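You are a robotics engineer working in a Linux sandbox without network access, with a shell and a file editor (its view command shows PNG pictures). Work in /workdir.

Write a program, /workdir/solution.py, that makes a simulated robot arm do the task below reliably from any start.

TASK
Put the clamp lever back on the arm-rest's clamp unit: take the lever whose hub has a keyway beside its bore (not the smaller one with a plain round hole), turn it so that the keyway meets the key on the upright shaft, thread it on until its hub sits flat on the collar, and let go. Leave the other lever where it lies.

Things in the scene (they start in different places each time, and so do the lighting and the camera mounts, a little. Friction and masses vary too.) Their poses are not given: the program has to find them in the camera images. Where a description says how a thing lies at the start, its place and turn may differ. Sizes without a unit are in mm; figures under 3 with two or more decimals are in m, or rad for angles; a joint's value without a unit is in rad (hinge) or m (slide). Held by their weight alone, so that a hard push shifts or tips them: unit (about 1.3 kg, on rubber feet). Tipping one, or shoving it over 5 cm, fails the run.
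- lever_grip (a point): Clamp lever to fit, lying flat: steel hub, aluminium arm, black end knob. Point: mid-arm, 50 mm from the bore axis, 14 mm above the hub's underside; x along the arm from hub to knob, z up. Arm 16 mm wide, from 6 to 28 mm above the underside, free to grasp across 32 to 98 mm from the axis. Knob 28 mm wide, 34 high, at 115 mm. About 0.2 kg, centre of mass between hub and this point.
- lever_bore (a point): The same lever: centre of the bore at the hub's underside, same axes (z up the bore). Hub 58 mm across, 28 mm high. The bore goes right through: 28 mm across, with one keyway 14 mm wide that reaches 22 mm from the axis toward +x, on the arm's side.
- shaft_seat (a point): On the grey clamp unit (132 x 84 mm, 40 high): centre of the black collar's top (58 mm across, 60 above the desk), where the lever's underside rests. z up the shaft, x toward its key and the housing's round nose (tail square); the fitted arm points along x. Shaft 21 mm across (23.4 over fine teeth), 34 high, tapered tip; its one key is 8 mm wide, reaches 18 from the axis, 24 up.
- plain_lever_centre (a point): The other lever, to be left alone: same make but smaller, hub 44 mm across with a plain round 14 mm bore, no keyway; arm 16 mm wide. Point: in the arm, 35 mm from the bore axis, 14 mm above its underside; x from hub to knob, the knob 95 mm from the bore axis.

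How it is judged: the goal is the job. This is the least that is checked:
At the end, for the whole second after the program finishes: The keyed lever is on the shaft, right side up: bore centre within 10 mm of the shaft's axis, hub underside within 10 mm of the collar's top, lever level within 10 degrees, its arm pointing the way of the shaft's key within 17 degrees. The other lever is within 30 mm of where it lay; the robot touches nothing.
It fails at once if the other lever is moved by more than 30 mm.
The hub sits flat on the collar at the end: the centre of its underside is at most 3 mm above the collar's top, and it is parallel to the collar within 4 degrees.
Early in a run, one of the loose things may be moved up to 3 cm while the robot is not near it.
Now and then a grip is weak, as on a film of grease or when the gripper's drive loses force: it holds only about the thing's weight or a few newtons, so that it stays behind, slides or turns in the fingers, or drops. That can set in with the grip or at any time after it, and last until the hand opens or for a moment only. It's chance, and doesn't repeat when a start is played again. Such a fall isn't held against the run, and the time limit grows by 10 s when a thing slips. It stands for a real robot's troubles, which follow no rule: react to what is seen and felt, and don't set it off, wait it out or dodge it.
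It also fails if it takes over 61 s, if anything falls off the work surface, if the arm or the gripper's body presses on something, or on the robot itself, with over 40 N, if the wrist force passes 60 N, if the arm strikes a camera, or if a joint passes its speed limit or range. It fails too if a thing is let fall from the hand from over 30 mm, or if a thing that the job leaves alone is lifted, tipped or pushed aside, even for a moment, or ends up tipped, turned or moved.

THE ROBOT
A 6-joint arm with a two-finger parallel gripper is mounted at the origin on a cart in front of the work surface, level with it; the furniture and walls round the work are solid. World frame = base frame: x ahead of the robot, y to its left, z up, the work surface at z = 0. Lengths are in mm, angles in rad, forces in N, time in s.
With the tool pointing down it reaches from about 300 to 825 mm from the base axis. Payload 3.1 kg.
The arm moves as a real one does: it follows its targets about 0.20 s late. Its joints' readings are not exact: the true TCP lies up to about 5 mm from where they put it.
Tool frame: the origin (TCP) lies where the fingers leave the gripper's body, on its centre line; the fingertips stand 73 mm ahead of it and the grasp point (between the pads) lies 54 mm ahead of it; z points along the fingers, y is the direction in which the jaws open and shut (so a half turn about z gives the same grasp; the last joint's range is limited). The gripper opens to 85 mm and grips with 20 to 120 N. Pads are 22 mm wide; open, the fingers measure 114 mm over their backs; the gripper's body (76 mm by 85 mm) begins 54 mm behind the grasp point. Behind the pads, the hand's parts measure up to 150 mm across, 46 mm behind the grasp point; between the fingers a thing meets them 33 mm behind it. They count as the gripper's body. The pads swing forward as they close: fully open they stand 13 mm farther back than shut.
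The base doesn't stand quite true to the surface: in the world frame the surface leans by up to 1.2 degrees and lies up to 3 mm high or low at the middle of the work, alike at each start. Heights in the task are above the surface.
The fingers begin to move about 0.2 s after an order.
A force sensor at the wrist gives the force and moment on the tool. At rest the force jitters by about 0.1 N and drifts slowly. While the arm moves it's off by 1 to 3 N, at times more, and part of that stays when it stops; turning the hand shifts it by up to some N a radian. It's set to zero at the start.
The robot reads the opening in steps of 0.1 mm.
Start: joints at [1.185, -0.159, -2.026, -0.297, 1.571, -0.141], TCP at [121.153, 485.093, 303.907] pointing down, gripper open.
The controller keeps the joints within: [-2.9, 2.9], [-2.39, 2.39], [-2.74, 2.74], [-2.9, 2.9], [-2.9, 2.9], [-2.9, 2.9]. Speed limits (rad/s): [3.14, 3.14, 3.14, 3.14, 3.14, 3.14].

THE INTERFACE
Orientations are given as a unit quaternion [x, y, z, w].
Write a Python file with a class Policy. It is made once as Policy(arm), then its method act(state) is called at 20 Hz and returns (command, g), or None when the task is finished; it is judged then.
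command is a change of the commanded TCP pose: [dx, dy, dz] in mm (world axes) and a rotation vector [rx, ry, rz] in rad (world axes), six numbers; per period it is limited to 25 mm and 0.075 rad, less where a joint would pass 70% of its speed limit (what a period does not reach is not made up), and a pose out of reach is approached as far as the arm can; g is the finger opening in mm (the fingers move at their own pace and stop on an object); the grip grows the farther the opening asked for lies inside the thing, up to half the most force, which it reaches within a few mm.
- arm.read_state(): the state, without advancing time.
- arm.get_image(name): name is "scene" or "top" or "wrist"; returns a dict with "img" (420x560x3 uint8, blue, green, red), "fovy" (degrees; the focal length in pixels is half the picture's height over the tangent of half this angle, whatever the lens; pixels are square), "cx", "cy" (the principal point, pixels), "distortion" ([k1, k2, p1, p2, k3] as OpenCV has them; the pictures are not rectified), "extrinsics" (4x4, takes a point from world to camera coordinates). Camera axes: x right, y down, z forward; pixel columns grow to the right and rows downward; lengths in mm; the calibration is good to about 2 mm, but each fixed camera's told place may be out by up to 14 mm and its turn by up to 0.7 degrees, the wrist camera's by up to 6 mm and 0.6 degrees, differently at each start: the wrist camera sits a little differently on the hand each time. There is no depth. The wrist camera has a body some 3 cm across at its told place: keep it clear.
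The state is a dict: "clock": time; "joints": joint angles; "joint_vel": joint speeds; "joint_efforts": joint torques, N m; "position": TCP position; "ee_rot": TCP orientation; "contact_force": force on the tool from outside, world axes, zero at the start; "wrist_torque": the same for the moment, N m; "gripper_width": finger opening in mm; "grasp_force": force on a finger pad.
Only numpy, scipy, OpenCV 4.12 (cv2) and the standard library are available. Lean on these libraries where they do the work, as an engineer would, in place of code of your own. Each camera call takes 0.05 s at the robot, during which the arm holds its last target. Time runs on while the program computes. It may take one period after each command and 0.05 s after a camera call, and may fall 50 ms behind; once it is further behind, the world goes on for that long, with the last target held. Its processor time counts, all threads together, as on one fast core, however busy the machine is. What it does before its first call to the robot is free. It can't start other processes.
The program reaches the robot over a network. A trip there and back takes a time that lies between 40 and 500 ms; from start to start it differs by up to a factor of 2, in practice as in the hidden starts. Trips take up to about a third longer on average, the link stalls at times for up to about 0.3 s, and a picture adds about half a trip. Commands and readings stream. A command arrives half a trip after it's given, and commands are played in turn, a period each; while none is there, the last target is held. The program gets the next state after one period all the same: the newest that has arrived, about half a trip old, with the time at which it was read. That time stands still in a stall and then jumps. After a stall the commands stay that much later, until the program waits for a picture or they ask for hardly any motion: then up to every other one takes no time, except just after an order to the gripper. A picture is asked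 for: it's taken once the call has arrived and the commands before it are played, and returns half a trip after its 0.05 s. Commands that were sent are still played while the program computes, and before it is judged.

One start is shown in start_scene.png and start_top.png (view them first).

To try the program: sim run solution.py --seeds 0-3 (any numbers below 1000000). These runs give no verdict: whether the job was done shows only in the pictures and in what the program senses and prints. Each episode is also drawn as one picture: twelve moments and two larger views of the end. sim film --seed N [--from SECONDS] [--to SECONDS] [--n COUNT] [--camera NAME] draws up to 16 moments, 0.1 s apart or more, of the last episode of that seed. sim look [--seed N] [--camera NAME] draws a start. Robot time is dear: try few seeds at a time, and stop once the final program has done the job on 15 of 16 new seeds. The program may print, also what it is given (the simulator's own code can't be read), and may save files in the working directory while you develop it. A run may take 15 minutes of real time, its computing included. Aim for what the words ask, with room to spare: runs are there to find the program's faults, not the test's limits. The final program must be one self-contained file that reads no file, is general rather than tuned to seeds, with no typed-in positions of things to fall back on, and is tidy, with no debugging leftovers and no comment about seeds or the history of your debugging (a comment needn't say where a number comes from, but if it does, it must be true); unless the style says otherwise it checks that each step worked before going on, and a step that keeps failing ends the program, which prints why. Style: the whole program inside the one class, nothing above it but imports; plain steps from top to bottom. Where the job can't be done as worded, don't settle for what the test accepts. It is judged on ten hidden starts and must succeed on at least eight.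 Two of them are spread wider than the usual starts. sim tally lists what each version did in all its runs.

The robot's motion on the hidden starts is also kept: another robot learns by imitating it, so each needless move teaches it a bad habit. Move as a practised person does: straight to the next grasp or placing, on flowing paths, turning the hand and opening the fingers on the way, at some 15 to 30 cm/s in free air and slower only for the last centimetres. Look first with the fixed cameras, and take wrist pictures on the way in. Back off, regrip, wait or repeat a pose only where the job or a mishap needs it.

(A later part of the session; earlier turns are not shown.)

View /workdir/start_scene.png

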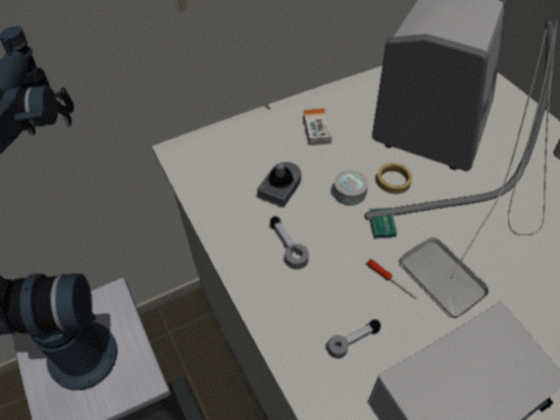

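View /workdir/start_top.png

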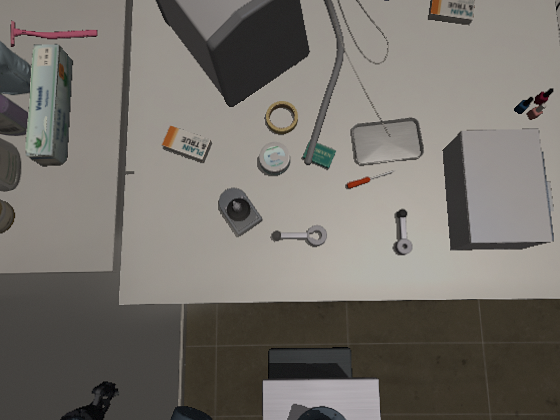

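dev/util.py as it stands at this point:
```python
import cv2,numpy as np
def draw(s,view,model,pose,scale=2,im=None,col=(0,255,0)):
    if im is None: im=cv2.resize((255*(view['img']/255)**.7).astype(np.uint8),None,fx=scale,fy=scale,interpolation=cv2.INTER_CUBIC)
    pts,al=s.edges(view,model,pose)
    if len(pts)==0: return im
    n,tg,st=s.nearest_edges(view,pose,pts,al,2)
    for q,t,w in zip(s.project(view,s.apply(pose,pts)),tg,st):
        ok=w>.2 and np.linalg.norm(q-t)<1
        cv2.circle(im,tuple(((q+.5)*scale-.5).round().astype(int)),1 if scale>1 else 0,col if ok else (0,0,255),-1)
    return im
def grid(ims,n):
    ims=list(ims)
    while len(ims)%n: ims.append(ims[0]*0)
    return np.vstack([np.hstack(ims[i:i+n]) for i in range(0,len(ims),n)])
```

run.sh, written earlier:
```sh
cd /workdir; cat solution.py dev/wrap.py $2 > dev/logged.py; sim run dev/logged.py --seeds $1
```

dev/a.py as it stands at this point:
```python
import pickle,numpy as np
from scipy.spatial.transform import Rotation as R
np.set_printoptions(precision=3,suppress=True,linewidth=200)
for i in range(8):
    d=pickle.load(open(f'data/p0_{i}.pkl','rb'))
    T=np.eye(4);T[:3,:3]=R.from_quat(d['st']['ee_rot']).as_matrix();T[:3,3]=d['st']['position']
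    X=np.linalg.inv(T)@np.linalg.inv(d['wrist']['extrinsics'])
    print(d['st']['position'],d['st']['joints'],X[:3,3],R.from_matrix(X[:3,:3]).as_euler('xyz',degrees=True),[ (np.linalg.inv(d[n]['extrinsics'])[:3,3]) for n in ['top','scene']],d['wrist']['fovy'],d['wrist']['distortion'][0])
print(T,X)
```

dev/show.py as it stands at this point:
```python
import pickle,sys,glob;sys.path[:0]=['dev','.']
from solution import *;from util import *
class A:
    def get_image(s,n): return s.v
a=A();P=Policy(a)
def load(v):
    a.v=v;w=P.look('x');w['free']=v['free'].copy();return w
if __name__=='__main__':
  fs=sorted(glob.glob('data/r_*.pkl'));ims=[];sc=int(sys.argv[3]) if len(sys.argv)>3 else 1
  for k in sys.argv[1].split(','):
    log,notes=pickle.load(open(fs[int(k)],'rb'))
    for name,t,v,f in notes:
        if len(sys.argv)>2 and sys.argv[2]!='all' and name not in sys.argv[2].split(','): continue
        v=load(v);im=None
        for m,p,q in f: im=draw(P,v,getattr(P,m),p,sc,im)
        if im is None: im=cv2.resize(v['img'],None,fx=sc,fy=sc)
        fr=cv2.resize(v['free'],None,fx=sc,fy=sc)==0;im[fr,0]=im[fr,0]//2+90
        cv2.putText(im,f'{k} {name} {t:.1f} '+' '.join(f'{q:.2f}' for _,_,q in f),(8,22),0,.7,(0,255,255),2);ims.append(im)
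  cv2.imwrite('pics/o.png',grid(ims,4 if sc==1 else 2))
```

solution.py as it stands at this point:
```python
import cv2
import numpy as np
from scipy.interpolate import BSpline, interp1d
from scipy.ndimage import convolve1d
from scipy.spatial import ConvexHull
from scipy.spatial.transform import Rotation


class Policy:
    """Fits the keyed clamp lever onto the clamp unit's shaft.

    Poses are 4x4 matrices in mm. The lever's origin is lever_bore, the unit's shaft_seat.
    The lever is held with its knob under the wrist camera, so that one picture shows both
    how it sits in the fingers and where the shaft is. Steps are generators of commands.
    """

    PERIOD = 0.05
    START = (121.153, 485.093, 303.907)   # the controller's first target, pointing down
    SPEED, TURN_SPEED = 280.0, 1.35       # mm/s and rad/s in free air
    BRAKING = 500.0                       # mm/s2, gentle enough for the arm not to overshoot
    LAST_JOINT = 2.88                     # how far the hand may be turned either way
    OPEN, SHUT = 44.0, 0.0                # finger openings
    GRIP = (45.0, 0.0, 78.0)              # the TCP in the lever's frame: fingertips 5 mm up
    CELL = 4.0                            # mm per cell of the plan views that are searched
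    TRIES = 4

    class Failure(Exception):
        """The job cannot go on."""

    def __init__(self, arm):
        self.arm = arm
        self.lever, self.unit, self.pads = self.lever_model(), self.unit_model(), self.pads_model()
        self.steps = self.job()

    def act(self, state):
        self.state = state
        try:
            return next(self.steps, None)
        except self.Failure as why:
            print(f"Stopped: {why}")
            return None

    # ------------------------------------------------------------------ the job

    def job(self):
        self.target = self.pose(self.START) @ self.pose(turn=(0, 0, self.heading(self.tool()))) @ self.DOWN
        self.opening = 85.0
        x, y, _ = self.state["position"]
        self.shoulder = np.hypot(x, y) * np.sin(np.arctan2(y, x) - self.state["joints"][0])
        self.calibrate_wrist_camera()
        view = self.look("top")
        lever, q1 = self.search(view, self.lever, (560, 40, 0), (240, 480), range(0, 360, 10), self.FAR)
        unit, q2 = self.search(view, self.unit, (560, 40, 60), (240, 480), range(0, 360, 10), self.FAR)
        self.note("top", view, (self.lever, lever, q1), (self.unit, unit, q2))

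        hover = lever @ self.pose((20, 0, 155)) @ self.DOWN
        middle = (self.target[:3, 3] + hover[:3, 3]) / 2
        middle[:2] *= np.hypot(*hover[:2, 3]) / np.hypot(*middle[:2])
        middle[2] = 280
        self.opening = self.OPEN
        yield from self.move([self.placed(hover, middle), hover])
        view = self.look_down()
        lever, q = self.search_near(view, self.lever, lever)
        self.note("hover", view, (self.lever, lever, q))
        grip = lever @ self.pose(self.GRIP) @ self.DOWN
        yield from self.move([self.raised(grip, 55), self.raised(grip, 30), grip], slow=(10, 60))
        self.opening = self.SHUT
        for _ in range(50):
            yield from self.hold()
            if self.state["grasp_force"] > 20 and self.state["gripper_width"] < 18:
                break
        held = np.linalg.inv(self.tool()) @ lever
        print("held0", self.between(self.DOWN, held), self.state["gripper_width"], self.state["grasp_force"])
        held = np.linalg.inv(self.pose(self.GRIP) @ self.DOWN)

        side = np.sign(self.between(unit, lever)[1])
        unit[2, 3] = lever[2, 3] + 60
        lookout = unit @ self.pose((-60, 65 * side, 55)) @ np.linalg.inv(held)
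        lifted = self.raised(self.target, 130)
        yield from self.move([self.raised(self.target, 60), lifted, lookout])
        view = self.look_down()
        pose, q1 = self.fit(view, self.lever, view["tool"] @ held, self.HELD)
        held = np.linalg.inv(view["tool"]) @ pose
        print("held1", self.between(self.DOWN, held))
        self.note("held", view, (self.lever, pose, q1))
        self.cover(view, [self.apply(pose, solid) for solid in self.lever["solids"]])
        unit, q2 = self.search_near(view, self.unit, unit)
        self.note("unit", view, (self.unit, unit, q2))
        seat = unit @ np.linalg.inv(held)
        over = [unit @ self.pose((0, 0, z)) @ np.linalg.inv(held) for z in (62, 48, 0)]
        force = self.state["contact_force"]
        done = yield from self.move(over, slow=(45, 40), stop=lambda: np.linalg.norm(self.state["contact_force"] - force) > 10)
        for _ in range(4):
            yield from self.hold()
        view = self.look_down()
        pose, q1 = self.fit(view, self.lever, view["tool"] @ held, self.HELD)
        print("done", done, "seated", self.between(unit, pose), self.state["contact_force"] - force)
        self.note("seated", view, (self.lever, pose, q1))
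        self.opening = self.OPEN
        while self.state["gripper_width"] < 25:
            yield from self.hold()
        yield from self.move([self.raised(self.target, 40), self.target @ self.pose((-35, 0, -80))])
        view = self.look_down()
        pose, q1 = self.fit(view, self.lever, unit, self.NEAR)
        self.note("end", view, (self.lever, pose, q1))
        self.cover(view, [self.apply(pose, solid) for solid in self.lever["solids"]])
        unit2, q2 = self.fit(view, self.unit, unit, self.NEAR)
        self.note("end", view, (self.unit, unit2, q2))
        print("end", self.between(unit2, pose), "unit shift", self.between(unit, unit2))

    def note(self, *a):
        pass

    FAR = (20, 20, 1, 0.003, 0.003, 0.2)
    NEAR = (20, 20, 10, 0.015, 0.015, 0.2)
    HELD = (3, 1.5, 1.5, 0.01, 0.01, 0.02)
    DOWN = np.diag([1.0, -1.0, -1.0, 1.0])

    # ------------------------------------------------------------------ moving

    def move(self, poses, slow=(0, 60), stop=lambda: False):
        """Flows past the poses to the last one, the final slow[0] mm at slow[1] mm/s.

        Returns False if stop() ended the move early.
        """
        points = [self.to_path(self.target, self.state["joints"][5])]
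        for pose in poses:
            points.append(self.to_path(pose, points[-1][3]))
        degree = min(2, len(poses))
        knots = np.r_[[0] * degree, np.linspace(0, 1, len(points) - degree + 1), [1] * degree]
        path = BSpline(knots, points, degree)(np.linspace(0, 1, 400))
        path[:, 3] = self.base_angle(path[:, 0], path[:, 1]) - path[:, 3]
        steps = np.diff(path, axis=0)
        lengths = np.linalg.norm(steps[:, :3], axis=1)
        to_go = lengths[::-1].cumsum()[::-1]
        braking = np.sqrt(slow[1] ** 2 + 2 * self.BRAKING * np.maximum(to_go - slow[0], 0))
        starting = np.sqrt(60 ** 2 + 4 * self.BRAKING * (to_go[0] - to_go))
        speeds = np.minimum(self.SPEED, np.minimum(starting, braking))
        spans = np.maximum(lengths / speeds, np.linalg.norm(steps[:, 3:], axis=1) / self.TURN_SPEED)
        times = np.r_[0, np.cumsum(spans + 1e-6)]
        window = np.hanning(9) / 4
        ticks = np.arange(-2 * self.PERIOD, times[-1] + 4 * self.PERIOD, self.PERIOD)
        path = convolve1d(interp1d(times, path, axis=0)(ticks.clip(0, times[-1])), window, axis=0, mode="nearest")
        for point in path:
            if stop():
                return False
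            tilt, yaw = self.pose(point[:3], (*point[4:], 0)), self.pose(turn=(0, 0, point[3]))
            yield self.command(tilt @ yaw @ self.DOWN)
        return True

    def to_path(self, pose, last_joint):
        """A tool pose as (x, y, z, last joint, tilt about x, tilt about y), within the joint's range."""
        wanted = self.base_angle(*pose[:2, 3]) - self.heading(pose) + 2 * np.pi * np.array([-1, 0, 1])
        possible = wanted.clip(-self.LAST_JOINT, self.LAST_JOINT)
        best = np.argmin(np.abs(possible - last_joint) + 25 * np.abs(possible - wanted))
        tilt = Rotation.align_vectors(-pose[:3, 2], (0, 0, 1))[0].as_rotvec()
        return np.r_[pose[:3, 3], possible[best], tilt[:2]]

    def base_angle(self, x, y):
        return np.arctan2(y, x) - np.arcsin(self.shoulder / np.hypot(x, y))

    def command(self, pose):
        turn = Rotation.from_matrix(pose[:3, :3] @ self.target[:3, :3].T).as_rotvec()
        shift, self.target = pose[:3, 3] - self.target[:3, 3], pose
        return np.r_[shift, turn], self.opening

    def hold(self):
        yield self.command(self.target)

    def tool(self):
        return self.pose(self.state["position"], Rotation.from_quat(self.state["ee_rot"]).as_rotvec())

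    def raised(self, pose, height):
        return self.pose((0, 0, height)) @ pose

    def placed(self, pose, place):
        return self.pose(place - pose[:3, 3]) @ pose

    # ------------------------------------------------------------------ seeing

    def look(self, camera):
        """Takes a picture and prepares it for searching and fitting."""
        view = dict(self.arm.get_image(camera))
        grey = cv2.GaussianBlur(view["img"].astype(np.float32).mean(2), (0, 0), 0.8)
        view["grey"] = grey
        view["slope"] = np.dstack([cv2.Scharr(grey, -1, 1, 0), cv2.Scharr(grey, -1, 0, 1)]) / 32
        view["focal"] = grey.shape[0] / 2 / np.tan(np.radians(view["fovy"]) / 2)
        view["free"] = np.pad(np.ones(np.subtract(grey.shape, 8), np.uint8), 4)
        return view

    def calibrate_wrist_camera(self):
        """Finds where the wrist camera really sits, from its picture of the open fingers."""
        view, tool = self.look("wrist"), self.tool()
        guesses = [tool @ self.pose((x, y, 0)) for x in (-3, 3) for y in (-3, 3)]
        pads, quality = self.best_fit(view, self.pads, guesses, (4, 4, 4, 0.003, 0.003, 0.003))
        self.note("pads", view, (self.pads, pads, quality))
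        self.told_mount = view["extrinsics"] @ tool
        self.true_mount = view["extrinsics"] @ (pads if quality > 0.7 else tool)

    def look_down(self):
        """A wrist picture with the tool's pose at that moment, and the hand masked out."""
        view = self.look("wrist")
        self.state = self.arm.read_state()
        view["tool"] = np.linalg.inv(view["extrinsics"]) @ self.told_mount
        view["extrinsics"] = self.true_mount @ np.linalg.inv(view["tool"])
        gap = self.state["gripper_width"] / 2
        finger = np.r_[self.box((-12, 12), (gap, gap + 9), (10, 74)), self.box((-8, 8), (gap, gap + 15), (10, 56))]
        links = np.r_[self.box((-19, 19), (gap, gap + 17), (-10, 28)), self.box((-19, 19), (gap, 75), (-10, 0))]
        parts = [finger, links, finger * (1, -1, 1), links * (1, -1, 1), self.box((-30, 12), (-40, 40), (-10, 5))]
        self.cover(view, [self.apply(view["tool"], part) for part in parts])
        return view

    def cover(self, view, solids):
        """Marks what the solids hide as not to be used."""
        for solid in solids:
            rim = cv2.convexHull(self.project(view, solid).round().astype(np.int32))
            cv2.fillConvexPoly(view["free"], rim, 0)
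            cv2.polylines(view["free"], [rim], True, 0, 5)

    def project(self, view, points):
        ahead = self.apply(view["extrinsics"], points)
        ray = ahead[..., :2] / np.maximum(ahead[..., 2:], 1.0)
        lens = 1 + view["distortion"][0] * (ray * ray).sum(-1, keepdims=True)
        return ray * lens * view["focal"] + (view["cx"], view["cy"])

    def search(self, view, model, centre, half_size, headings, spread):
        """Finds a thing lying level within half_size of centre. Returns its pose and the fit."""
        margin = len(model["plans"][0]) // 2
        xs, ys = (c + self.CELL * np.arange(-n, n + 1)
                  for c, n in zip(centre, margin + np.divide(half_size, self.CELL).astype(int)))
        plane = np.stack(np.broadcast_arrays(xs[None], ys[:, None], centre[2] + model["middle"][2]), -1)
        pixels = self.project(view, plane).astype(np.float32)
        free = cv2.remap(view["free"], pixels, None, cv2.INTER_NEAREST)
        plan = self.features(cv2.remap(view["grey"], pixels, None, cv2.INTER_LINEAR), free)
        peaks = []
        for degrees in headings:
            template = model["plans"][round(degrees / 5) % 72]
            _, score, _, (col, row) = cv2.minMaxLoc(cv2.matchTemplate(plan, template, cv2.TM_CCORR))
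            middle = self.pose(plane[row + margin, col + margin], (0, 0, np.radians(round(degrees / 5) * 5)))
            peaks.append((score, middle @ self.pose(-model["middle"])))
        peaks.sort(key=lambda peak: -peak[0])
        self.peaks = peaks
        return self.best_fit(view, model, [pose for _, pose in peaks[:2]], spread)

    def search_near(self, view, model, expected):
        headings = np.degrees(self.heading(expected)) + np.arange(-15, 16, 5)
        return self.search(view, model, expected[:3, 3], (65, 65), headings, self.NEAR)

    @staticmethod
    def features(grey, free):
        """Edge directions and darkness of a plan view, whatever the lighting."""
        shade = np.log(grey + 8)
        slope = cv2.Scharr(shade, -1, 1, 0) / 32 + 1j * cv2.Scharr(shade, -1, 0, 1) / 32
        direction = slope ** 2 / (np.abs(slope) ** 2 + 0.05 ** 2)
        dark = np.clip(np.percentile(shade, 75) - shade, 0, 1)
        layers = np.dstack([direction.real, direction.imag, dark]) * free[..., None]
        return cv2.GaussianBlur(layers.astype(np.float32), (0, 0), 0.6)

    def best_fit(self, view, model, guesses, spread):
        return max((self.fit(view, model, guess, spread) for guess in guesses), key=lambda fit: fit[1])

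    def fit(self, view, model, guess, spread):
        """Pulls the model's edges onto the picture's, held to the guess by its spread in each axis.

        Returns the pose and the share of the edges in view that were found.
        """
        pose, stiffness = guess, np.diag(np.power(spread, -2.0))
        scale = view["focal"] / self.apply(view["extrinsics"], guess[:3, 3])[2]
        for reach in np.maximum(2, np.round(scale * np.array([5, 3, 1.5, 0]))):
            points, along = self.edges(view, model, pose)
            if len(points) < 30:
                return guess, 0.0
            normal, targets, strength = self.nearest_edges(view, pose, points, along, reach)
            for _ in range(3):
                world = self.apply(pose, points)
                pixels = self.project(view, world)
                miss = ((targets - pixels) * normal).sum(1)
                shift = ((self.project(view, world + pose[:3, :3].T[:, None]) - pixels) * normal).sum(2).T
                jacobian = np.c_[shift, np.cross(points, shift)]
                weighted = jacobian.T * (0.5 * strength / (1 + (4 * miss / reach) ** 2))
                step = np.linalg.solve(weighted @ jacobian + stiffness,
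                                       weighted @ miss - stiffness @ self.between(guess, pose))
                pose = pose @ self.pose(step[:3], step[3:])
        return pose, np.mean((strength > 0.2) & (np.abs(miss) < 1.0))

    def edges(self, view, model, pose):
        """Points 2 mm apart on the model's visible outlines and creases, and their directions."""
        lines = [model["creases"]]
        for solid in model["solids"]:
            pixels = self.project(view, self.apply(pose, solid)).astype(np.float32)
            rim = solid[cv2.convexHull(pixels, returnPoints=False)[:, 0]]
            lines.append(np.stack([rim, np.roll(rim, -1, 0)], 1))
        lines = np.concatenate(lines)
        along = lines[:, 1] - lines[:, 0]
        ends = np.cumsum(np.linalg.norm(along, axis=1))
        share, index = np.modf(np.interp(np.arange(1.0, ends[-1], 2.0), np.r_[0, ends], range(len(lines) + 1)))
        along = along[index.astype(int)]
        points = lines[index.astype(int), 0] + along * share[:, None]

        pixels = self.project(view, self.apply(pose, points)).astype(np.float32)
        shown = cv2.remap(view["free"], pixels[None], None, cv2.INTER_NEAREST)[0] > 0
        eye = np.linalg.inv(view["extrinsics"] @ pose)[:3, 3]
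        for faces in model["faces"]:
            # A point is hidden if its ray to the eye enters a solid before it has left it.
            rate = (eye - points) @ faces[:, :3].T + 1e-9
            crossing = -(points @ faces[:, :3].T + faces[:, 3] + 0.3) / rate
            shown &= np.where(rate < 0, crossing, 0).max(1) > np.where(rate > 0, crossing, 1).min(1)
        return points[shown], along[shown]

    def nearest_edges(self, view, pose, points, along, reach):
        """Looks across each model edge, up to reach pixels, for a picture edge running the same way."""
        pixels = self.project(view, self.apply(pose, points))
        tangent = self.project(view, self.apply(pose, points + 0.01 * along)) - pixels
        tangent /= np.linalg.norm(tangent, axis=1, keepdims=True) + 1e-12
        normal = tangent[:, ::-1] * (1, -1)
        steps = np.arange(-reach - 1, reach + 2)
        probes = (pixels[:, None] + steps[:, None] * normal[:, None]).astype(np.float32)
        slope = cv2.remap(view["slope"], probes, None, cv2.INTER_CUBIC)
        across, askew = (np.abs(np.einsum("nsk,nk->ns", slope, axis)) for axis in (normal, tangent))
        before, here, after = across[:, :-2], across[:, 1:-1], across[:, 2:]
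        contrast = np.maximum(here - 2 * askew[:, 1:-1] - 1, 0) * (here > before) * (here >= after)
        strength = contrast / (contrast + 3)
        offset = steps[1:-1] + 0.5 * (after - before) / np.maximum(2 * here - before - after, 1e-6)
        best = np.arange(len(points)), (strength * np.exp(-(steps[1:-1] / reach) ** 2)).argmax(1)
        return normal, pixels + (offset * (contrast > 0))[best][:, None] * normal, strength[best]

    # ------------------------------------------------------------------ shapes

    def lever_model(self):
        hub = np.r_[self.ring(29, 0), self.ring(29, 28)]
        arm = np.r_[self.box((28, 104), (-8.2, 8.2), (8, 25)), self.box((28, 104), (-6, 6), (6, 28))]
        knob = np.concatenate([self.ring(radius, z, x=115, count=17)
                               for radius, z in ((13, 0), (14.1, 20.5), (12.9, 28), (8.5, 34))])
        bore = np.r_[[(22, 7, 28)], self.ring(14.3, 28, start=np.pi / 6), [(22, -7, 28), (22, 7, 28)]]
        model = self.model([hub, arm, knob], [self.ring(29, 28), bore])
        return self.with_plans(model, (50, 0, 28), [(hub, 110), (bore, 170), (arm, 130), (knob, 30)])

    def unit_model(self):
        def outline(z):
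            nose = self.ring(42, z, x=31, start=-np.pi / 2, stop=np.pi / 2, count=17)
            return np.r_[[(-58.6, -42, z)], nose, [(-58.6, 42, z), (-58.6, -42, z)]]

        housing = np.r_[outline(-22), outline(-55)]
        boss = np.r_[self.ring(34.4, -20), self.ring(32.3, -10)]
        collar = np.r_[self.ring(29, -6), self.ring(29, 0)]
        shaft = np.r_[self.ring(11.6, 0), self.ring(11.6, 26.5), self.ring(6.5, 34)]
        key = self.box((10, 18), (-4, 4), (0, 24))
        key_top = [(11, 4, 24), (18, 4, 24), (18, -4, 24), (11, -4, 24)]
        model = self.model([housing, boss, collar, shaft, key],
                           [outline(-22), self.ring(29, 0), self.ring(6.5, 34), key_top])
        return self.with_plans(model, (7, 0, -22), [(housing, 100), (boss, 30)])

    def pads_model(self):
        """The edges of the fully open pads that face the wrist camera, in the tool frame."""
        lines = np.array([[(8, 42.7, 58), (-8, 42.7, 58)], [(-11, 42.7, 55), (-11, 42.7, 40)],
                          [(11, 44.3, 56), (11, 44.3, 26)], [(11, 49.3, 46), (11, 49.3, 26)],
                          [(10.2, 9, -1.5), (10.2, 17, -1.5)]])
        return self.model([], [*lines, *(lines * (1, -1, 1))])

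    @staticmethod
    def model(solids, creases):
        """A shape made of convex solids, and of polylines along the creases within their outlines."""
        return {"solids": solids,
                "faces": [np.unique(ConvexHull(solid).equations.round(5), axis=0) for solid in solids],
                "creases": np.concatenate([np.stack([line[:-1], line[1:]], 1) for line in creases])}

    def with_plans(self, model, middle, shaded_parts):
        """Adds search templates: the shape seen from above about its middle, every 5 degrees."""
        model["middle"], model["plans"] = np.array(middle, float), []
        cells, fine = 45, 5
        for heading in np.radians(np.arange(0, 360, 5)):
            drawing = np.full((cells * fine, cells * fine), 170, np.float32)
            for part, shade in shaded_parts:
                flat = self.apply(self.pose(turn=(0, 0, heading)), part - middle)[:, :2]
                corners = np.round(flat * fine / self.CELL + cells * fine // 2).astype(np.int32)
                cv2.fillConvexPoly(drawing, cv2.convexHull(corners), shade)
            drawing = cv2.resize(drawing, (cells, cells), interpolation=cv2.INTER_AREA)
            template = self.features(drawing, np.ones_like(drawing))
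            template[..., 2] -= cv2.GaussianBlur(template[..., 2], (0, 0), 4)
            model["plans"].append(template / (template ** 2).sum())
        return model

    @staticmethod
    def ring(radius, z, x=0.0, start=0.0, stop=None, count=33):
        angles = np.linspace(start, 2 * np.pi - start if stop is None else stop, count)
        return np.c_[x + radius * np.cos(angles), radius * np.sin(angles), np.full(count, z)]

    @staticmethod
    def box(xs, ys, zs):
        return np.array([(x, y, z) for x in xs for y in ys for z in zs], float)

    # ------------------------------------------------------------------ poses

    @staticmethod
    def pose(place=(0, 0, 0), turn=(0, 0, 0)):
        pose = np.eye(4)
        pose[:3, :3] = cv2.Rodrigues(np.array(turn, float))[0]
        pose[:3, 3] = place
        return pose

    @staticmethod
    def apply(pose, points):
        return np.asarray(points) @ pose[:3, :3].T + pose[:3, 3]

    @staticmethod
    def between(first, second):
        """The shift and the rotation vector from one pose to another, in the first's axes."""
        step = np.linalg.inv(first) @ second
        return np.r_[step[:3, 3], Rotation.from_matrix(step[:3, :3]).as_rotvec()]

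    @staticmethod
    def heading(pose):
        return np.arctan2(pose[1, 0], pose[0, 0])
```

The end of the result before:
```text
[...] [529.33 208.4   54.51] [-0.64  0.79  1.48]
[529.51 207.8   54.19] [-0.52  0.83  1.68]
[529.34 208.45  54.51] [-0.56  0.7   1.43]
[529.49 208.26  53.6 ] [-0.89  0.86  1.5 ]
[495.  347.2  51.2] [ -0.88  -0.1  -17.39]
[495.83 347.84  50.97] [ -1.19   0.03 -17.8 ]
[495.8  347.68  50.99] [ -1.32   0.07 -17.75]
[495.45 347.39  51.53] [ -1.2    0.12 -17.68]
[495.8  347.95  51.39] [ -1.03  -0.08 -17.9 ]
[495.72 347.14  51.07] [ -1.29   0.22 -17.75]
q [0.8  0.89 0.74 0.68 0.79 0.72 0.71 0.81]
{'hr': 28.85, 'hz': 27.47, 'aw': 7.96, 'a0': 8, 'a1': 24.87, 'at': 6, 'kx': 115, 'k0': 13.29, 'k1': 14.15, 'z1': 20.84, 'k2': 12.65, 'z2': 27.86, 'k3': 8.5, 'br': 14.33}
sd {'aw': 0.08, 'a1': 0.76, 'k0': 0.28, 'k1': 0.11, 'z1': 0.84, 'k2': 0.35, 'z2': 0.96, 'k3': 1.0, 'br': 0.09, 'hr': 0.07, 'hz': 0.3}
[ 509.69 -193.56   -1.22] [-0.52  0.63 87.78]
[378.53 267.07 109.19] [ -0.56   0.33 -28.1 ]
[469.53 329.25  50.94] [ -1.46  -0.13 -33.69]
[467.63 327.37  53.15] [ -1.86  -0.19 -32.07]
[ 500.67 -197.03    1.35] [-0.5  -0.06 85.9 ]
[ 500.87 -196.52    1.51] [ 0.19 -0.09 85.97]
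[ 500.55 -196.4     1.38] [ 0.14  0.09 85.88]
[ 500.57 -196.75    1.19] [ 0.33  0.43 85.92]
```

```bash
cd /workdir; python3 - <<'E'
s=open('solution.py').read()
a=s.index("    def search(self");b=s.index("    def search_near")
s=s[:a]+'''    def search(self, view, model, centre, half_size, headings, spread):
        """Finds a thing lying level within half_size of centre. Returns its pose and the fit's quality."""
        margin = len(model["plans"][0]) // 2
        fine = int(np.clip(round(self.CELL * self.scale(view, centre)), 1, 3))
        xs, ys = (c + self.CELL * (np.arange(fine * (2 * n + 1)) - fine * n - (fine - 1) / 2) / fine
                  for c, n in zip(centre, margin + np.divide(half_size, self.CELL).astype(int)))
        plane = np.stack(np.broadcast_arrays(xs[None], ys[:, None], centre[2] + model["middle"][2]), -1)
        pixels = self.project(view, plane).astype(np.float32)
        plan = self.features(cv2.remap(view["grey"], pixels, None, cv2.INTER_LINEAR),
                             cv2.remap(view["free"], pixels, None, cv2.INTER_NEAREST), fine)
        peaks = []
        for index in np.round(np.divide(headings, 5)).astype(int):
            _, score, _, cell = cv2.minMaxLoc(cv2.matchTemplate(plan, model["plans"][index % 72], cv2.TM_CCORR))
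            col, row = np.add(cell, margin) * fine
            place = plane[row:row + fine, col:col + fine].mean((0, 1))
            peaks.append((score, self.pose(place, (0, 0, np.radians(5 * index))) @ self.pose(-model["middle"])))
        peaks.sort(key=lambda peak: -peak[0])
        self.peaks = peaks
        return self.best_fit(view, model, [pose for _, pose in peaks[:3]], spread)

'''+s[b:]
a=s.index("    @staticmethod\n    def features");b=s.index("    def best_fit")
s=s[:a]+'''    @staticmethod
    def features(grey, free, fine):
        """Edge directions and darkness of a plan view, whatever its contrast, in cells of fine pixels."""
        shade = np.log(grey + 30)
        dx, dy = (cv2.Scharr(shade, -1, *order, scale=1000 / 32) for order in ((1, 0), (0, 1)))
        edge = cv2.Canny(dx.astype(np.int16), dy.astype(np.int16), LO, HI, L2gradient=True) > 0
        direction = fine * edge * np.exp(2j * np.arctan2(dy, dx))
        dark = DK * np.clip(np.percentile(shade[free > 0], 75) - shade, 0, 0.8)
        layers = (np.dstack([direction.real, direction.imag, dark]) * free[..., None]).astype(np.float32)
        layers = cv2.resize(layers, None, fx=1 / fine, fy=1 / fine, interpolation=cv2.INTER_AREA)
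        return cv2.GaussianBlur(layers, (0, 0), 0.6)

    def scale(self, view, point):
        """Pixels per mm at the point."""
        return view["focal"] / self.apply(view["extrinsics"], point)[2]

'''+s[b:]
s=s.replace('''        scale = view["focal"] / self.apply(view["extrinsics"], guess[:3, 3])[2]
''','').replace("np.round(scale * np.array","np.round(self.scale(view, guess[:3, 3]) * np.array")
s=s.replace('''            drawing = cv2.resize(drawing, (cells, cells), interpolation=cv2.INTER_AREA)
            template = self.features(drawing, np.ones_like(drawing))
''','''            template = self.features(cv2.GaussianBlur(drawing, (0, 0), 1), np.ones_like(drawing), fine)
''')
s=s.replace('''        return pose, np.mean((strength > 0.2) & (np.abs(miss) < 1.0))
''','''        found = (strength > 0.2) & (np.abs(miss) < 1.0)
        crosswise = along[:, 1] ** 2 / (along ** 2).sum(1)
        return pose, np.mean([found @ weight / (weight.sum() + 1) for weight in (crosswise, 1 - crosswise)])
''')
a=s.index("    def lever_model");b=s.index("    def pads_model")
s=s[:a]+'''    def lever_model(self):
        hub = np.r_[self.ring(28.9, 0), self.ring(28.9, 27.5)]
        arm = np.r_[self.box((28, 104), (-8, 8), (8, 25)), self.box((28, 104), (-6, 6), (6, 28))]
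        knob = np.concatenate([self.ring(radius, z, x=115, count=17)
                               for radius, z in ((13.2, 0), (14.1, 20.8), (12.7, 28), (8.5, 34))])
        bore = np.r_[[(22, 7, 28)], self.ring(14.3, 28, start=np.pi / 6), [(22, -7, 28), (22, 7, 28)]]
        model = self.model([hub, arm, knob], [self.ring(28.9, 27.5), bore])
        return self.with_plans(model, (50, 0, 28), [(hub, 150), (bore[1:-2], 170), (arm, 150), (knob, 30)])

    def unit_model(self):
        def outline(z, inset):
            nose = self.ring(42 - inset, z, x=30, start=-np.pi / 2, stop=np.pi / 2, count=17)
            side = 42 - inset
            return np.r_[nose, self.box([inset - 58], (-side, side), [z]), self.box([inset - 60], (2 - side, side - 2), [z])]

        housing = np.r_[outline(-20, 2.6), outline(-25.3, 0), outline(-51, 0.2), outline(-54, 2)]
        collar = np.r_[self.ring(34.2, -19.6), self.ring(31.9, -10), self.ring(28.8, 0)]
        shaft = np.r_[self.ring(11.7, 0), self.ring(11.7, 25.7), self.ring(6.4, 34)]
        key = self.box((10, 18), (-4, 4), (0, 24))
        key_top = [(11, 4, 24), (18, 4, 24), (18, -4, 24), (11, -4, 24)]
        model = self.model([housing, collar, shaft, key], [self.ring(28.8, 0), self.ring(6.4, 34), key_top])
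        return self.with_plans(model, (6, 0, -22), [(housing, 120), (collar, 30)])

'''+s[b:]
s=s.replace("class Policy:","LO,HI,DK=8,16,0.6\nclass Policy:",1)
open('solution.py','w').write(s)
E
cat > dev/fixed2.py <<'E'
import pickle,sys,time,glob;sys.path[:0]=['dev','.']
import solution;from solution import *;from util import *
from multiprocessing import Pool
cv2.setNumThreads(1)
np.set_printoptions(precision=2,suppress=True,linewidth=220)
class A:
    def get_image(s,n): return s.d[n]
truth=[(515,-242,166),(524,-192,89),(640,-330,163),(479,-160,-14),(436,-248,58),(601,-96,34),(631,-114,117),(420,-49,-74),(604,85,-119),(445,-338,46),(509,120,-110),(645,-164,-112),(598,-68,-4),(516,-204,142),(501,86,-54),(517,-191,-111),(551,-80,156),(554,-155,41),(670,-112,-156),(521,-204,86),(616,-41,-41),(538,-78,-150),(619,-183,-179),(408,-142,-41)]
def near(P,p,t): return np.hypot(p[0,3]-t[0],p[1,3]-t[1])<50 and abs((np.degrees(P.heading(p))-t[2]+180)%360-180)<35
def run(par):
    solution.LO,solution.HI,solution.DK=par
    a=A();P=Policy(a);out=f'{par}\n'
    for cam in ['top','scene']:
        r=[];u=[]
        for i in range(24):
            a.d=pickle.load(open(f'data/p0_{i}.pkl','rb'));v=P.look(cam)
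            T,q=P.search(v,P.lever,(560,40,0),(240,480),range(0,360,10),P.FAR)
            g=max([s for s,p in P.peaks if near(P,p,truth[i])]+[0]);b=max(s for s,p in P.peaks if not near(P,p,truth[i]))
            r.append((g/b,g,b,q))
            if cam=='top':
                T,q=P.search(v,P.unit,(560,40,60),(240,480),range(0,360,10),P.FAR);t=(T[0,3],T[1,3],np.degrees(P.heading(T)))
                u.append((P.peaks[0][0]/max(s for s,p in P.peaks if not near(P,p,t)),abs(t[2]),q))
        r=np.array(r);out+=f'  {cam} ratio {np.sort(r[:,0])[:5]} mingood {r[:,1].min():.2f} maxbad {r[:,2].max():.2f} q {np.sort(r[:,3])[:4]} '+(f'unit {np.min(u,0)} {np.max(u,0)}\n' if u else '\n')
    w=[]
    for f,tr in zip(sorted(glob.glob('data/r_*.pkl'))[1:3],[(500,-197,86),(515,-160,-11)]):
        log,notes=pickle.load(open(f,'rb'))
        for n in notes[-6:]:
            a.d={'w':n[2]};v=P.look('w');v['free']=n[2]['free'];T,q=P.search(v,P.lever,(tr[0]+30*np.cos(np.radians(tr[2])),tr[1],0),(100,100),range(0,360,10),P.NEAR)
            g=max([s for s,p in P.peaks if near(P,p,tr)]+[0]);b=max(s for s,p in P.peaks if not near(P,p,tr));w.append((g/b,q))
    return out+f'  wrist {np.array(w).T}'
if __name__=='__main__':
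    for o in Pool(4).imap(run,eval(sys.argv[1])): print(o)
E
OMP_NUM_THREADS=1 python3 dev/fixed2.py "[(8,16,.6),(8,16,.3),(8,16,1),(15,30,.6),(5,10,.6),(12,24,1),(20,40,.6),(12,24,.4)]"
```

```text
(8, 16, 0.6)
  top ratio [1.39 1.42 1.43 1.46 1.47] mingood 0.51 maxbad 0.44 q [0.54 0.61 0.61 0.62] unit [1.11 0.67 0.63] [ 1.41 38.16  0.86]
  scene ratio [1.32 1.34 1.38 1.43 1.44] mingood 0.59 maxbad 0.49 q [0.49 0.54 0.64 0.64] 
  wrist [[1.52 1.52 1.35 1.3  1.4  1.65 1.55 1.68 1.3  1.2  1.24 1.72]
 [0.8  0.74 0.7  0.67 0.67 0.78 0.76 0.79 0.73 0.79 0.89 0.72]]
(8, 16, 0.3)
  top ratio [1.3  1.34 1.34 1.36 1.37] mingood 0.49 maxbad 0.45 q [0.54 0.61 0.61 0.62] unit [1.14 0.67 0.63] [ 1.46 38.16  0.86]
  scene ratio [1.24 1.28 1.34 1.34 1.35] mingood 0.57 maxbad 0.51 q [0.49 0.54 0.64 0.65] 
  wrist [[1.39 1.41 1.32 1.26 1.35 1.55 1.52 1.63 1.3  1.2  1.25 1.7 ]
 [0.8  0.74 0.7  0.67 0.67 0.78 0.76 0.79 0.73 0.79 0.89 0.79]]
(8, 16, 1)
  top ratio [1.39 1.39 1.44 1.47 1.48] mingood 0.55 maxbad 0.50 q [0.54 0.54 0.61 0.61] unit [1.07 0.67 0.63] [ 1.33 38.16  0.86]
  scene ratio [1.23 1.32 1.42 1.49 1.49] mingood 0.63 maxbad 0.52 q [0.49 0.54 0.59 0.64] 
  wrist [[1.76 1.78 1.33 1.31 1.43 1.76 1.62 1.81 1.32 1.21 1.21 1.35]
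 [0.8  0.74 0.7  0.67 0.67 0.77 0.76 0.79 0.73 0.79 0.89 0.66]]
(15, 30, 0.6)
  top ratio [1.34 1.35 1.38 1.39 1.42] mingood 0.44 maxbad 0.44 q [0.38 0.54 0.54 0.61] unit [1.11 0.67 0.63] [ 1.41 38.16  0.86]
  scene ratio [1.22 1.27 1.3  1.34 1.43] mingood 0.51 maxbad 0.49 q [0.49 0.54 0.64 0.64] 
  wrist [[1.49 1.54 1.36 1.32 1.35 1.64 1.55 1.68 1.3  1.2  1.24 1.72]
 [0.8  0.74 0.7  0.67 0.67 0.77 0.76 0.79 0.73 0.79 0.89 0.72]]
(5, 10, 0.6)
  top ratio [1.39 1.42 1.43 1.46 1.47] mingood 0.51 maxbad 0.44 q [0.54 0.61 0.61 0.62] unit [1.11 0.67 0.63] [ 1.41 38.16  0.86]
  scene ratio [1.31 1.36 1.37 1.43 1.44] mingood 0.61 maxbad 0.49 q [0.49 0.54 0.64 0.64] 
  wrist [[1.61 1.61 1.34 1.39 1.4  1.7  1.56 1.68 1.3  1.2  1.24 1.61]
 [0.8  0.74 0.7  0.67 0.67 0.77 0.76 0.79 0.73 0.79 0.89 0.67]]
(12, 24, 1)
  top ratio [1.34 1.39 1.44 1.46 1.47] mingood 0.54 maxbad 0.50 q [0.54 0.54 0.61 0.61] unit [1.07 0.67 0.63] [ 1.33 38.16  0.86]
  scene ratio [1.18 1.23 1.34 1.48 1.5 ] mingood 0.62 maxbad 0.52 q [0.49 0.54 0.59 0.64] 
  wrist [[1.79 1.79 1.33 1.32 1.4  1.75 1.61 1.81 1.32 1.2  1.21 1.39]
 [0.8  0.74 0.7  0.67 0.67 0.78 0.76 0.79 0.73 0.79 0.89 0.66]]
(20, 40, 0.6)
  top ratio [0.28 0.38 0.95 0.96 0.96] mingood 0.23 maxbad 0.96 q [0.11 0.13 0.13 0.15] unit [1.11 0.67 0.63] [ 1.41 38.16  0.86]
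  scene ratio [0.   0.   0.68 0.9  0.9 ] mingood 0.00 maxbad 0.94 q [0.12 0.12 0.12 0.13] 
  wrist [[1.01 1.03 0.   0.   0.   1.05 0.41 0.42 0.46 0.45 0.77 0.  ]
 [0.22 0.22 0.21 0.22 0.2  0.23 0.26 0.26 0.56 0.26 0.54 0.4 ]]
(12, 24, 0.4)
  top ratio [1.3  1.32 1.32 1.37 1.38] mingood 0.48 maxbad 0.45 q [0.54 0.54 0.61 0.61] unit [1.13 0.89 0.63] [ 1.45 38.16  0.86]
  scene ratio [1.26 1.3  1.31 1.37 1.38] mingood 0.55 maxbad 0.51 q [0.49 0.54 0.64 0.64] 
  wrist [[1.43 1.45 1.34 1.29 1.33 1.57 1.52 1.64 1.3  1.2  1.25 1.73]
 [0.8  0.74 0.7  0.67 0.67 0.77 0.76 0.79 0.73 0.79 0.89 0.72]]
```

```bash
cd /workdir; python3 - <<'E'
s=open('solution.py').read()
s=s.replace("LO,HI,DK=8,16,0.6\n","").replace("LO, HI,","8, 16,").replace("DK *","0.6 *").replace("        self.peaks = peaks\n","")
s=s.replace('''        self.note("pads", view, (self.pads, pads, quality))\n''','')
a=s.index("    PERIOD = 0.05");b=s.index("    class Failure")
s=s[:a]+'''    PERIOD = 0.05
    START = (121.153, 485.093, 303.907)     # the controller's first target, pointing down
    DOWN = np.diag([1.0, -1.0, -1.0, 1.0])  # turns an upright frame into a tool pointing down
    SPEED, TURN_SPEED = 280.0, 1.35         # mm/s and rad/s in free air
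    BRAKING = 500.0                         # mm/s2, gentle enough for the arm not to overshoot
    LAST_JOINT = 2.88                       # how far the hand may be turned either way
    OPEN, LOOSE, SHUT = 36.0, 14.5, 0.0     # finger openings; OPEN is narrow, to clear the other lever
    GRIP = (45.0, 0.0, 78.0)                # the TCP in the lever's frame: fingertips 5 mm up
    HOVER = (35.0, 0.0, 180.0)              # the TCP for a look at the lever, above the clutter
    SEAT_HEIGHT, SHAFT_HEIGHT = 60.0, 34.0
    CELL = 4.0                              # mm per cell of the plan views that are searched
    SURE = 0.55                             # the share of a model's edges that a good fit finds
    TRIES = 4

    # How far a fit may stray from its guess: x, y, z in mm and the turns about them in rad.
    FAR = (20, 20, 1, 0.003, 0.003, 0.2)
    NEAR = (20, 20, 10, 0.015, 0.015, 0.2)
    HELD = (3, 1.5, 1.5, 0.01, 0.01, 0.02)
    SLIPPED = (10, 2, 10, 0.02, 0.15, 0.03)

'''+s[b:]
a=s.index("    def job(self):");b=s.index("    # ------------------------------------------------------------------ moving")
s=s[:a]+'''    def job(self):
        self.get_ready()
        lever = self.survey(self.lever, 0.0)
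        self.seat = self.survey(self.unit, self.SEAT_HEIGHT)
        for tries_left in range(self.TRIES, -1, -1):
            lever, view = yield from self.inspect(lever)
            if self.is_fitted(lever, view):
                print("The lever is on the shaft, flat on the collar.")
                return
            if tries_left and (yield from self.grasp(lever)):
                lever = yield from self.deliver(lever)
        raise self.Failure(f"the lever is not on the shaft after {self.TRIES} tries")

    def get_ready(self):
        self.opening = self.OPEN
        self.target = self.pose(self.START, (0, 0, self.heading(self.tool()))) @ self.DOWN
        x, y, _ = self.state["position"]
        self.shoulder = np.hypot(x, y) * np.sin(np.arctan2(y, x) - self.state["joints"][0])
        self.fixed_views = {"top": self.look("top")}
        self.calibrate_wrist_camera()

    def survey(self, model, height):
        """Finds a thing anywhere within reach on the desk, with the fixed cameras."""
        fits = []
        for camera in ("top", "scene"):
            if camera not in self.fixed_views:
                self.fixed_views[camera] = self.look(camera)
            fits.append(self.search(self.fixed_views[camera], model, (560, 0, height), (260, 540),
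                                    range(0, 360, 10), self.FAR))
            if fits[-1][1] > self.SURE:
                break
        return max(fits, key=lambda fit: fit[1])[0]

    def inspect(self, expected):
        """Hovers over the lever, in line with it. Returns its exact pose and the wrist picture."""
        extra_height = 0
        for _ in range(self.TRIES + 1):
            hover = self.level(expected) @ self.pose(self.HOVER) @ self.DOWN
            yield from self.travel(self.raised(hover, extra_height))
            view = self.look_down()
            lever, quality = self.search_near(view, self.lever, expected)
            if quality > self.SURE and not extra_height:
                return lever, view
            if quality <= self.SURE:
                lever, quality = self.search_around(view, expected)
            if quality > self.SURE:
                expected, extra_height = lever, 0
            elif not extra_height:
                extra_height = 130
            else:
                self.fixed_views = {}
                expected, extra_height = self.survey(self.lever, 0.0), 0
        raise self.Failure("the keyed lever cannot be found lying right side up")

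    def is_fitted(self, lever, view):
        if np.linalg.norm(self.between(self.seat, lever)[:3]) > 40:
            return False
        self.cover(view, [self.apply(lever, solid) for solid in self.lever["solids"]])
        seat, quality = self.best_fit(view, self.unit, [self.seat, lever], self.NEAR)
        if quality > self.SURE:
            self.seat = seat
        return self.is_seated(lever)

    def is_seated(self, lever):
        off = self.between(self.seat, lever)
        return np.hypot(*off[:2]) < 6 and off[2] < 4 and np.hypot(*off[3:5]) < 0.07 and abs(off[5]) < 0.25

    def grasp(self, lever):
        """Takes the lever by its arm, close to the hub. Opens again and returns False if that fails."""
        grip = lever @ self.pose(self.GRIP) @ self.DOWN
        above = [grip @ self.pose((0, 0, -height)) for height in (58, 32, 0)]
        if (yield from self.move(above, slow=(10, 60), stop=self.pressing(12))):
            self.opening = self.SHUT
            if (yield from self.wait(lambda: self.state["gripper_width"] < 17.5, 2.5)):
                yield from self.hold()
                if not self.is_empty():
                    return True
        print("The grasp failed.")
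        yield from self.release()
        return False

    def deliver(self, origin):
        """Carries the lever to the shaft and threads it on. Returns where it should be once let go."""
        held = np.linalg.inv(self.pose(self.GRIP) @ self.DOWN)
        side = 1 if self.between(self.seat, origin)[1] > 0 else -1
        lookout = self.pose((-60, 65 * side, self.SHAFT_HEIGHT + 24))
        for _ in range(self.TRIES):
            yield from self.travel(self.level(self.seat) @ lookout @ np.linalg.inv(held), stop=self.is_empty)
            view = self.look_down()
            if self.is_empty():
                print("The lever has slipped out of the fingers.")
                return (yield from self.give_up_hold(origin, held))
            held, firm = self.measure_hold(view, held)
            if not firm:
                print("The lever has turned in the fingers: setting it down to grasp it afresh.")
                yield from self.set_down(origin, held)
                return origin
            self.cover(view, [self.apply(view["tool"] @ held, solid) for solid in self.lever["solids"]])
            seat, quality = self.search_near(view, self.unit, self.seat)
            if quality <= self.SURE:
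                self.fixed_views = {}
                self.seat = self.survey(self.unit, self.SEAT_HEIGHT)
                continue
            self.seat = seat
            if (yield from self.thread_on(held)):
                yield from self.release()
                return self.seat
            print("The hub did not go down onto the collar.")
        yield from self.set_down(origin, held)
        raise self.Failure("the lever does not go onto the shaft")

    def measure_hold(self, view, held):
        """The lever's pose in the tool frame, and whether it still lies level enough to be threaded on."""
        lever, quality = self.fit(view, self.lever, view["tool"] @ held, self.HELD)
        if quality <= self.SURE + 0.1:
            pinch = self.pose((self.GRIP[0], 0, 17))
            grip = view["tool"] @ np.linalg.inv(self.pose(self.GRIP) @ self.DOWN) @ pinch
            guesses = [grip @ self.pose(turn=(0, pitch, 0)) @ self.pose((-slide, 0, 0)) @ np.linalg.inv(pinch)
                       for pitch in np.arange(-0.9, 0.5, 0.15) for slide in range(-8, 45, 10)]
            lever, quality = max((lever, quality), self.best_fit(view, self.lever, guesses, self.SLIPPED),
                                 key=lambda fit: fit[1])
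        off = self.between(lever, view["tool"] @ self.DOWN) - (*self.GRIP, 0, 0, 0)
        firm = quality > self.SURE and abs(off[0]) < 20 and abs(off[2]) < 8 and abs(off[4]) < 0.06
        return np.linalg.inv(view["tool"]) @ lever, firm

    def thread_on(self, held):
        """Lowers the hub over the shaft and its key. Returns whether it is seen to sit on the collar."""
        path = [self.seat @ self.pose((0, 0, height)) @ np.linalg.inv(held)
                for height in (self.SHAFT_HEIGHT + 26, self.SHAFT_HEIGHT + 12, 0)]
        pressing = self.pressing(8)
        if (yield from self.move(path, slow=(self.SHAFT_HEIGHT + 10, 35), stop=lambda: pressing() or self.is_empty())):
            yield from self.hold(3)
        elif self.between(path[-1], self.tool())[2] < -4:
            return False
        view = self.look_down()
        return self.is_seated(view["tool"] @ self.measure_hold(view, held)[0])

    def set_down(self, place, held):
        """Lays the lever back where it lay, drawing it out flat if the hub hangs low."""
        pinch = self.apply(np.linalg.inv(held), (0, 0, self.GRIP[2] - 17))
        rim = self.apply(held, (-29, 0, 0))
        flat = place @ self.pose((pinch[0], 0, np.clip(pinch[2], 17, 35) + self.GRIP[2] - 17)) @ self.DOWN
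        touch = place @ self.pose((-29 - rim[0], 0, max(rim[2], self.GRIP[2] + 15))) @ self.DOWN
        yield from self.travel(self.raised(touch, 60), stop=self.is_empty)
        if not self.is_empty():
            self.opening = self.LOOSE
            yield from self.move([self.raised(touch, 15), touch, flat], slow=(50, 45), stop=self.pressing(15))
            yield from self.hold(4)
        yield from self.release()

    def give_up_hold(self, origin, held):
        """Opens the empty fingers. Returns where the lever should have come to lie."""
        lever = self.level(self.last_held @ held)
        lever[2, 3] = min(origin[2, 3], self.seat[2, 3] - self.SEAT_HEIGHT + 10)
        self.opening = self.OPEN
        yield from self.hold()
        return lever

    def release(self):
        self.opening = self.OPEN
        if not (yield from self.wait(lambda: self.state["gripper_width"] > 22, 3.0)):
            raise self.Failure("the fingers do not open")

    # ------------------------------------------------------------------ feeling

    def is_empty(self):
        empty = self.state["gripper_width"] < 10
        if not empty:
            self.last_held = self.tool()
        return empty

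    def pressing(self, limit):
        """A test for the force on the tool having changed by more than the limit from what it is now."""
        before = self.state["contact_force"]
        return lambda: np.linalg.norm(self.state["contact_force"] - before) > limit

    def tool(self):
        return self.pose(self.state["position"], Rotation.from_quat(self.state["ee_rot"]).as_rotvec())

'''+s[b:]
s=s.replace('''    def move(self, poses,''','''    def travel(self, goal, stop=lambda: False):
        """Goes to the goal through free air: up first if it is higher, and wide of the robot's base."""
        poses = []
        climb = goal[2, 3] - self.target[2, 3]
        if climb > 20:
            poses = [self.target @ self.pose((0, 0, -0.5 * climb)), self.raised(self.target, climb)]
        middle = (self.target[:3, 3] + goal[:3, 3]) / 2
        if np.linalg.norm(goal[:2, 3] - middle[:2]) > 200 and np.hypot(*middle[:2]) < 420:
            middle = np.r_[middle[:2] * 480 / np.hypot(*middle[:2]), max(goal[2, 3], self.target[2, 3])]
            poses.append(self.pose(middle - goal[:3, 3]) @ goal)
        return (yield from self.move(poses + [goal], stop=stop))

    def move(self, poses,''')
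a=s.index("    def hold(self):");b=s.index("    # ------------------------------------------------------------------ seeing")
s=s[:a]+'''    def hold(self, periods=1):
        for _ in range(periods):
            yield self.command(self.target)

    def wait(self, condition, seconds):
        for _ in range(round(seconds / self.PERIOD)):
            if condition():
                return True
            yield from self.hold()
        return False

'''+s[b:]
s=s.replace('''    @staticmethod
    def features(''','''    def search_around(self, view, expected):
        """Finds the lever anywhere in a wrist picture."""
        return self.search(view, self.lever, expected[:3, 3], (220, 220), range(0, 360, 5), self.NEAR)

    @staticmethod
    def features(''')
s=s.replace("self.box((-30, 12), (-40, 40), (-10, 5))","self.box((-30, 10.5), (-40, 40), (-10, -1))")
s+='''
    def level(self, pose):
        return self.pose(pose[:3, 3], (0, 0, self.heading(pose)))

    def raised(self, pose, height):
        return self.pose((0, 0, height)) @ pose
'''
open('solution.py','w').write(s)
E
cat > dev/wrap.py <<'E'

import pickle, os, time, sys
np.set_printoptions(precision=3, suppress=True, linewidth=200)
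Base = Policy
class Policy(Base):
    def __init__(s, arm):
        s.log=[]; s.notes=[]; s.depth=0; s.fn=f'/workdir/data/r_{time.time():.2f}_{os.getpid()}.pkl'; super().__init__(arm)
    def save(s): pickle.dump((s.log,s.notes),open(s.fn,'wb'))
    def note(s, name, view, m,p,q,extra=''):
        v={k:(x.copy() if k=='free' else x) for k,x in view.items() if k not in('grey','slope')}
        m='lever' if m is s.lever else 'unit' if m is s.unit else 'pads'
        s.notes.append((name,s.state['clock'],v,[(m,p.copy(),q)]))
        print(f"{s.state['clock']:.2f} {name} {m} {p[:3,3].round(1)} {Rotation.from_matrix(p[:3,:3]).as_euler('xyz',degrees=True).round(1)} q{q:.2f}",extra)
    def caller(s):
        f=sys._getframe(2)
        while f.f_code.co_name in('search','search_near','best_fit'): f=f.f_back
        return f.f_code.co_name
    def best_fit(s,view,m,g,sp):
        p,q=super().best_fit(view,m,g,sp);c=s.caller()
        if c=='calibrate_wrist_camera':
            print(os.path.basename(s.fn),'pads',s.between(s.tool(),p)[:3].round(1),round(q,2))
        elif c!='measure_hold': s.note(c,view,m,p,q)
        return p,q
    def measure_hold(s,view,held):
        h,firm=super().measure_hold(view,held);L=view['tool']@h;q=s.fit(view,s.lever,L,s.HELD)[1]
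        s.note('hold',view,s.lever,L,q,f"tcp-in-lever {(s.between(L,view['tool']@s.DOWN)*[1,1,1,57,57,57]).round(1)} {firm}")
        return h,firm
    def is_seated(s,L):
        r=super().is_seated(L);print('     seated',r,(s.between(s.seat,L)*[1,1,1,57,57,57]).round(1),'F',s.state['contact_force'].round(1));return r
    def act(s, st):
        c=super().act(st)
        s.log.append((st,s.target.copy(),s.opening))
        if c is None or np.linalg.norm(st['contact_force'])>30: s.save()
        return c
E
mkdir -p data/old; mv data/r_* data/old/; bash dev/run.sh 1,3,4,5
```

```text
seed 1: ran (18.68 s, 0.93 s of it while the program computed)
  peaks (forces smoothed over 0.04 s; joint_speed as a share of its limit): {'wrist_N': 4.5, 'joint_speed': 0.38}
  printed:
    r_1799214702.24_1879.pkl pads [-2.2 -3.5  0.4] 0.85
    0.00 survey lever [ 515.4 -241.6    0.1] [ -0.   -0.  165.2] q0.69 
    0.00 survey unit [625.  343.9  60. ] [ 0.   0.  35.4] q0.77 
    6.52 inspect lever [ 514.7 -278.1    1.8] [ -0.1  -0.3 166.1] q0.86 
    12.32 hold lever [606.6 247.1 112.1] [ 0.3  0.5 32.2] q0.69 tcp-in-lever [44.4  0.4 79.5 -0.1 -0.1 -0.7] True
    12.32 deliver unit [634.5 328.   51.4] [-0.3  0.9 35.8] q0.82 
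    15.08 hold lever [634.7 328.8  48.9] [-0.3 -1.5 35.5] q0.63 tcp-in-lever [47.1  0.1 80.6 -0.2  2.3 -0.4] True
         seated True [ 0.7  0.5 -2.5  0.  -2.4 -0.4] F [-3.1 -1.  -1.3]
    17.22 inspect lever [633.8 328.7  50.8] [-0.   0.4 35.3] q0.76 
    17.22 is_fitted unit [634.4 327.8  51.8] [-0.2  0.7 35.7] q0.95 
         seated True [ 0.   1.1 -1.1  0.2 -0.2 -0.5] F [-2.9 -0.9 -0.5]
    The lever is on the shaft, flat on the collar.
seed 3: ran (18.83 s, 0.92 s of it while the program computed)
  peaks (forces smoothed over 0.04 s; joint_speed as a share of its limit): {'wrist_N': 3.78, 'joint_speed': 0.39}
  printed:
    r_1799214702.24_1882.pkl pads [ 0.5  0.7 -1.1] 0.86
    0.00 survey lever [ 640.4 -330.2    0.2] [ -0.    0.  162.6] q0.84 
    0.00 survey unit [602.3 129.8  60.1] [-0.   0.   7.2] q0.85 
    6.78 inspect lever [ 614.5 -314.     1.5] [  1.   -0.3 162.6] q0.72 
    12.35 hold lever [547.2  52.7 114.6] [-0.5 -0.4  3.4] q0.70 tcp-in-lever [45.4  0.1 79.1  0.   0.7 -0.4] True
    12.35 deliver unit [599.  141.3  55. ] [-0.6  0.6  6.4] q0.81 
    15.53 hold lever [599.  141.5  55.1] [-0.7  0.6  6.2] q0.67 tcp-in-lever [45.4  0.  79.6  0.   0.7 -0.3] True
         seated True [ 0.   0.2  0.1 -0.  -0.  -0.2] F [ 0.4 -1.7 -2.3]
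    17.36 inspect lever [598.2 142.1  54.5] [-0.2  0.7  6.2] q0.60 
    17.36 is_fitted unit [598.4 140.9  54.8] [-0.3  0.4  6.4] q0.94 
         seated True [-0.   1.3 -0.3  0.1  0.3 -0.1] F [ 0.3 -1.6 -0.2]
    The lever is on the shaft, flat on the collar.
seed 4: ran (16.12 s, 0.59 s of it while the program computed)
  peaks (forces smoothed over 0.04 s; joint_speed as a share of its limit): {'wrist_N': 4.96, 'joint_speed': 0.52}
  printed:
    r_1799214702.24_1883.pkl pads [1.2 0.7 6. ] 0.85
    0.00 survey lever [ 436.1 -248.6    0.1] [ 0.  -0.  58.4] q0.79 
    0.00 survey unit [553.1 222.3  60.1] [ -0.    0.  -34.2] q0.78 
    5.16 inspect lever [ 447.6 -253.8    1.4] [ 0.4  0.4 58.1] q0.84 
    9.70 hold lever [458.9 196.6 113.4] [ -0.2   0.4 -30.9] q0.75 tcp-in-lever [44.9  0.2 79.  -0.1  0.  -0.5] True
    9.70 deliver unit [561.9 220.7  53.4] [ -1.   -0.  -33.7] q0.89 
    12.67 hold lever [562.4 221.6  53.3] [ -1.1  -0.  -34.1] q0.69 tcp-in-lever [44.9 -0.4 79.7  0.1  0.  -0.2] True
         seated True [-0.   1.1 -0.1 -0.1 -0.  -0.3] F [ 1.6  4.9 -0.7]
    14.62 inspect lever [562.1 222.3  53.3] [ -0.2   0.2 -34. ] q0.73 
    14.62 is_fitted unit [561.9 220.3  54.4] [ -0.2  -0.1 -34.1] q0.97 
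         seated True [-0.9  1.8 -1.1  0.1  0.3  0.2] F [1.9 4.9 0.4]
    The lever is on the shaft, flat on the collar.
seed 5: ran (16.44 s, 1.29 s of it while the program computed)
  peaks (forces smoothed over 0.04 s; joint_speed as a share of its limit): {'wrist_N': 4.25, 'joint_speed': 0.22}
  printed:
    r_1799214702.26_1888.pkl pads [4.3 1.8 3.7] 0.85
    0.00 survey lever [ 479.1 -169.1    0. ] [ -0.    0.  -10.1] q0.61 
    0.00 survey unit [497.5 345.4  60. ] [ -0.   0. -18.] q0.81 
    4.90 inspect lever [ 500.  -181.    -0.9] [ -0.1   0.5 -10.5] q0.68 
    9.62 hold lever [417.5 298.2 114.2] [ -0.   -1.7 -17.9] q0.67 tcp-in-lever [47.4  0.1 78.9 -0.   1.9  0.4] True
    9.62 deliver unit [496.  347.7  51.2] [ -1.1   0.1 -17.6] q0.90 
    12.82 hold lever [495.5 347.2  52.5] [ -0.9   1.  -17.3] q0.64 tcp-in-lever [46.5  0.9 78.8 -0.2  1.1 -0. ] True
         seated True [-0.3 -0.6  1.3  0.2  0.8  0.3] F [ 3.5 -1.7 -2.4]
    14.97 inspect lever [495.4 348.6  51.3] [ -0.2   0.3 -17.9] q0.72 
    14.97 is_fitted unit [495.4 347.8  51.8] [ -0.4  -0.1 -18. ] q0.98 
         seated True [-0.3  0.8 -0.4  0.2  0.4  0.1] F [ 3.5 -1.8  0.1]
    The lever is on the shaft, flat on the collar.
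seed 1 drawn, picture: /workdir/pics/film_33_1.png
seed 3 drawn, picture: /workdir/pics/film_33_3.png
seed 4 drawn, picture: /workdir/pics/film_33_4.png
seed 5 drawn, picture: /workdir/pics/film_33_5.png
4 run
```

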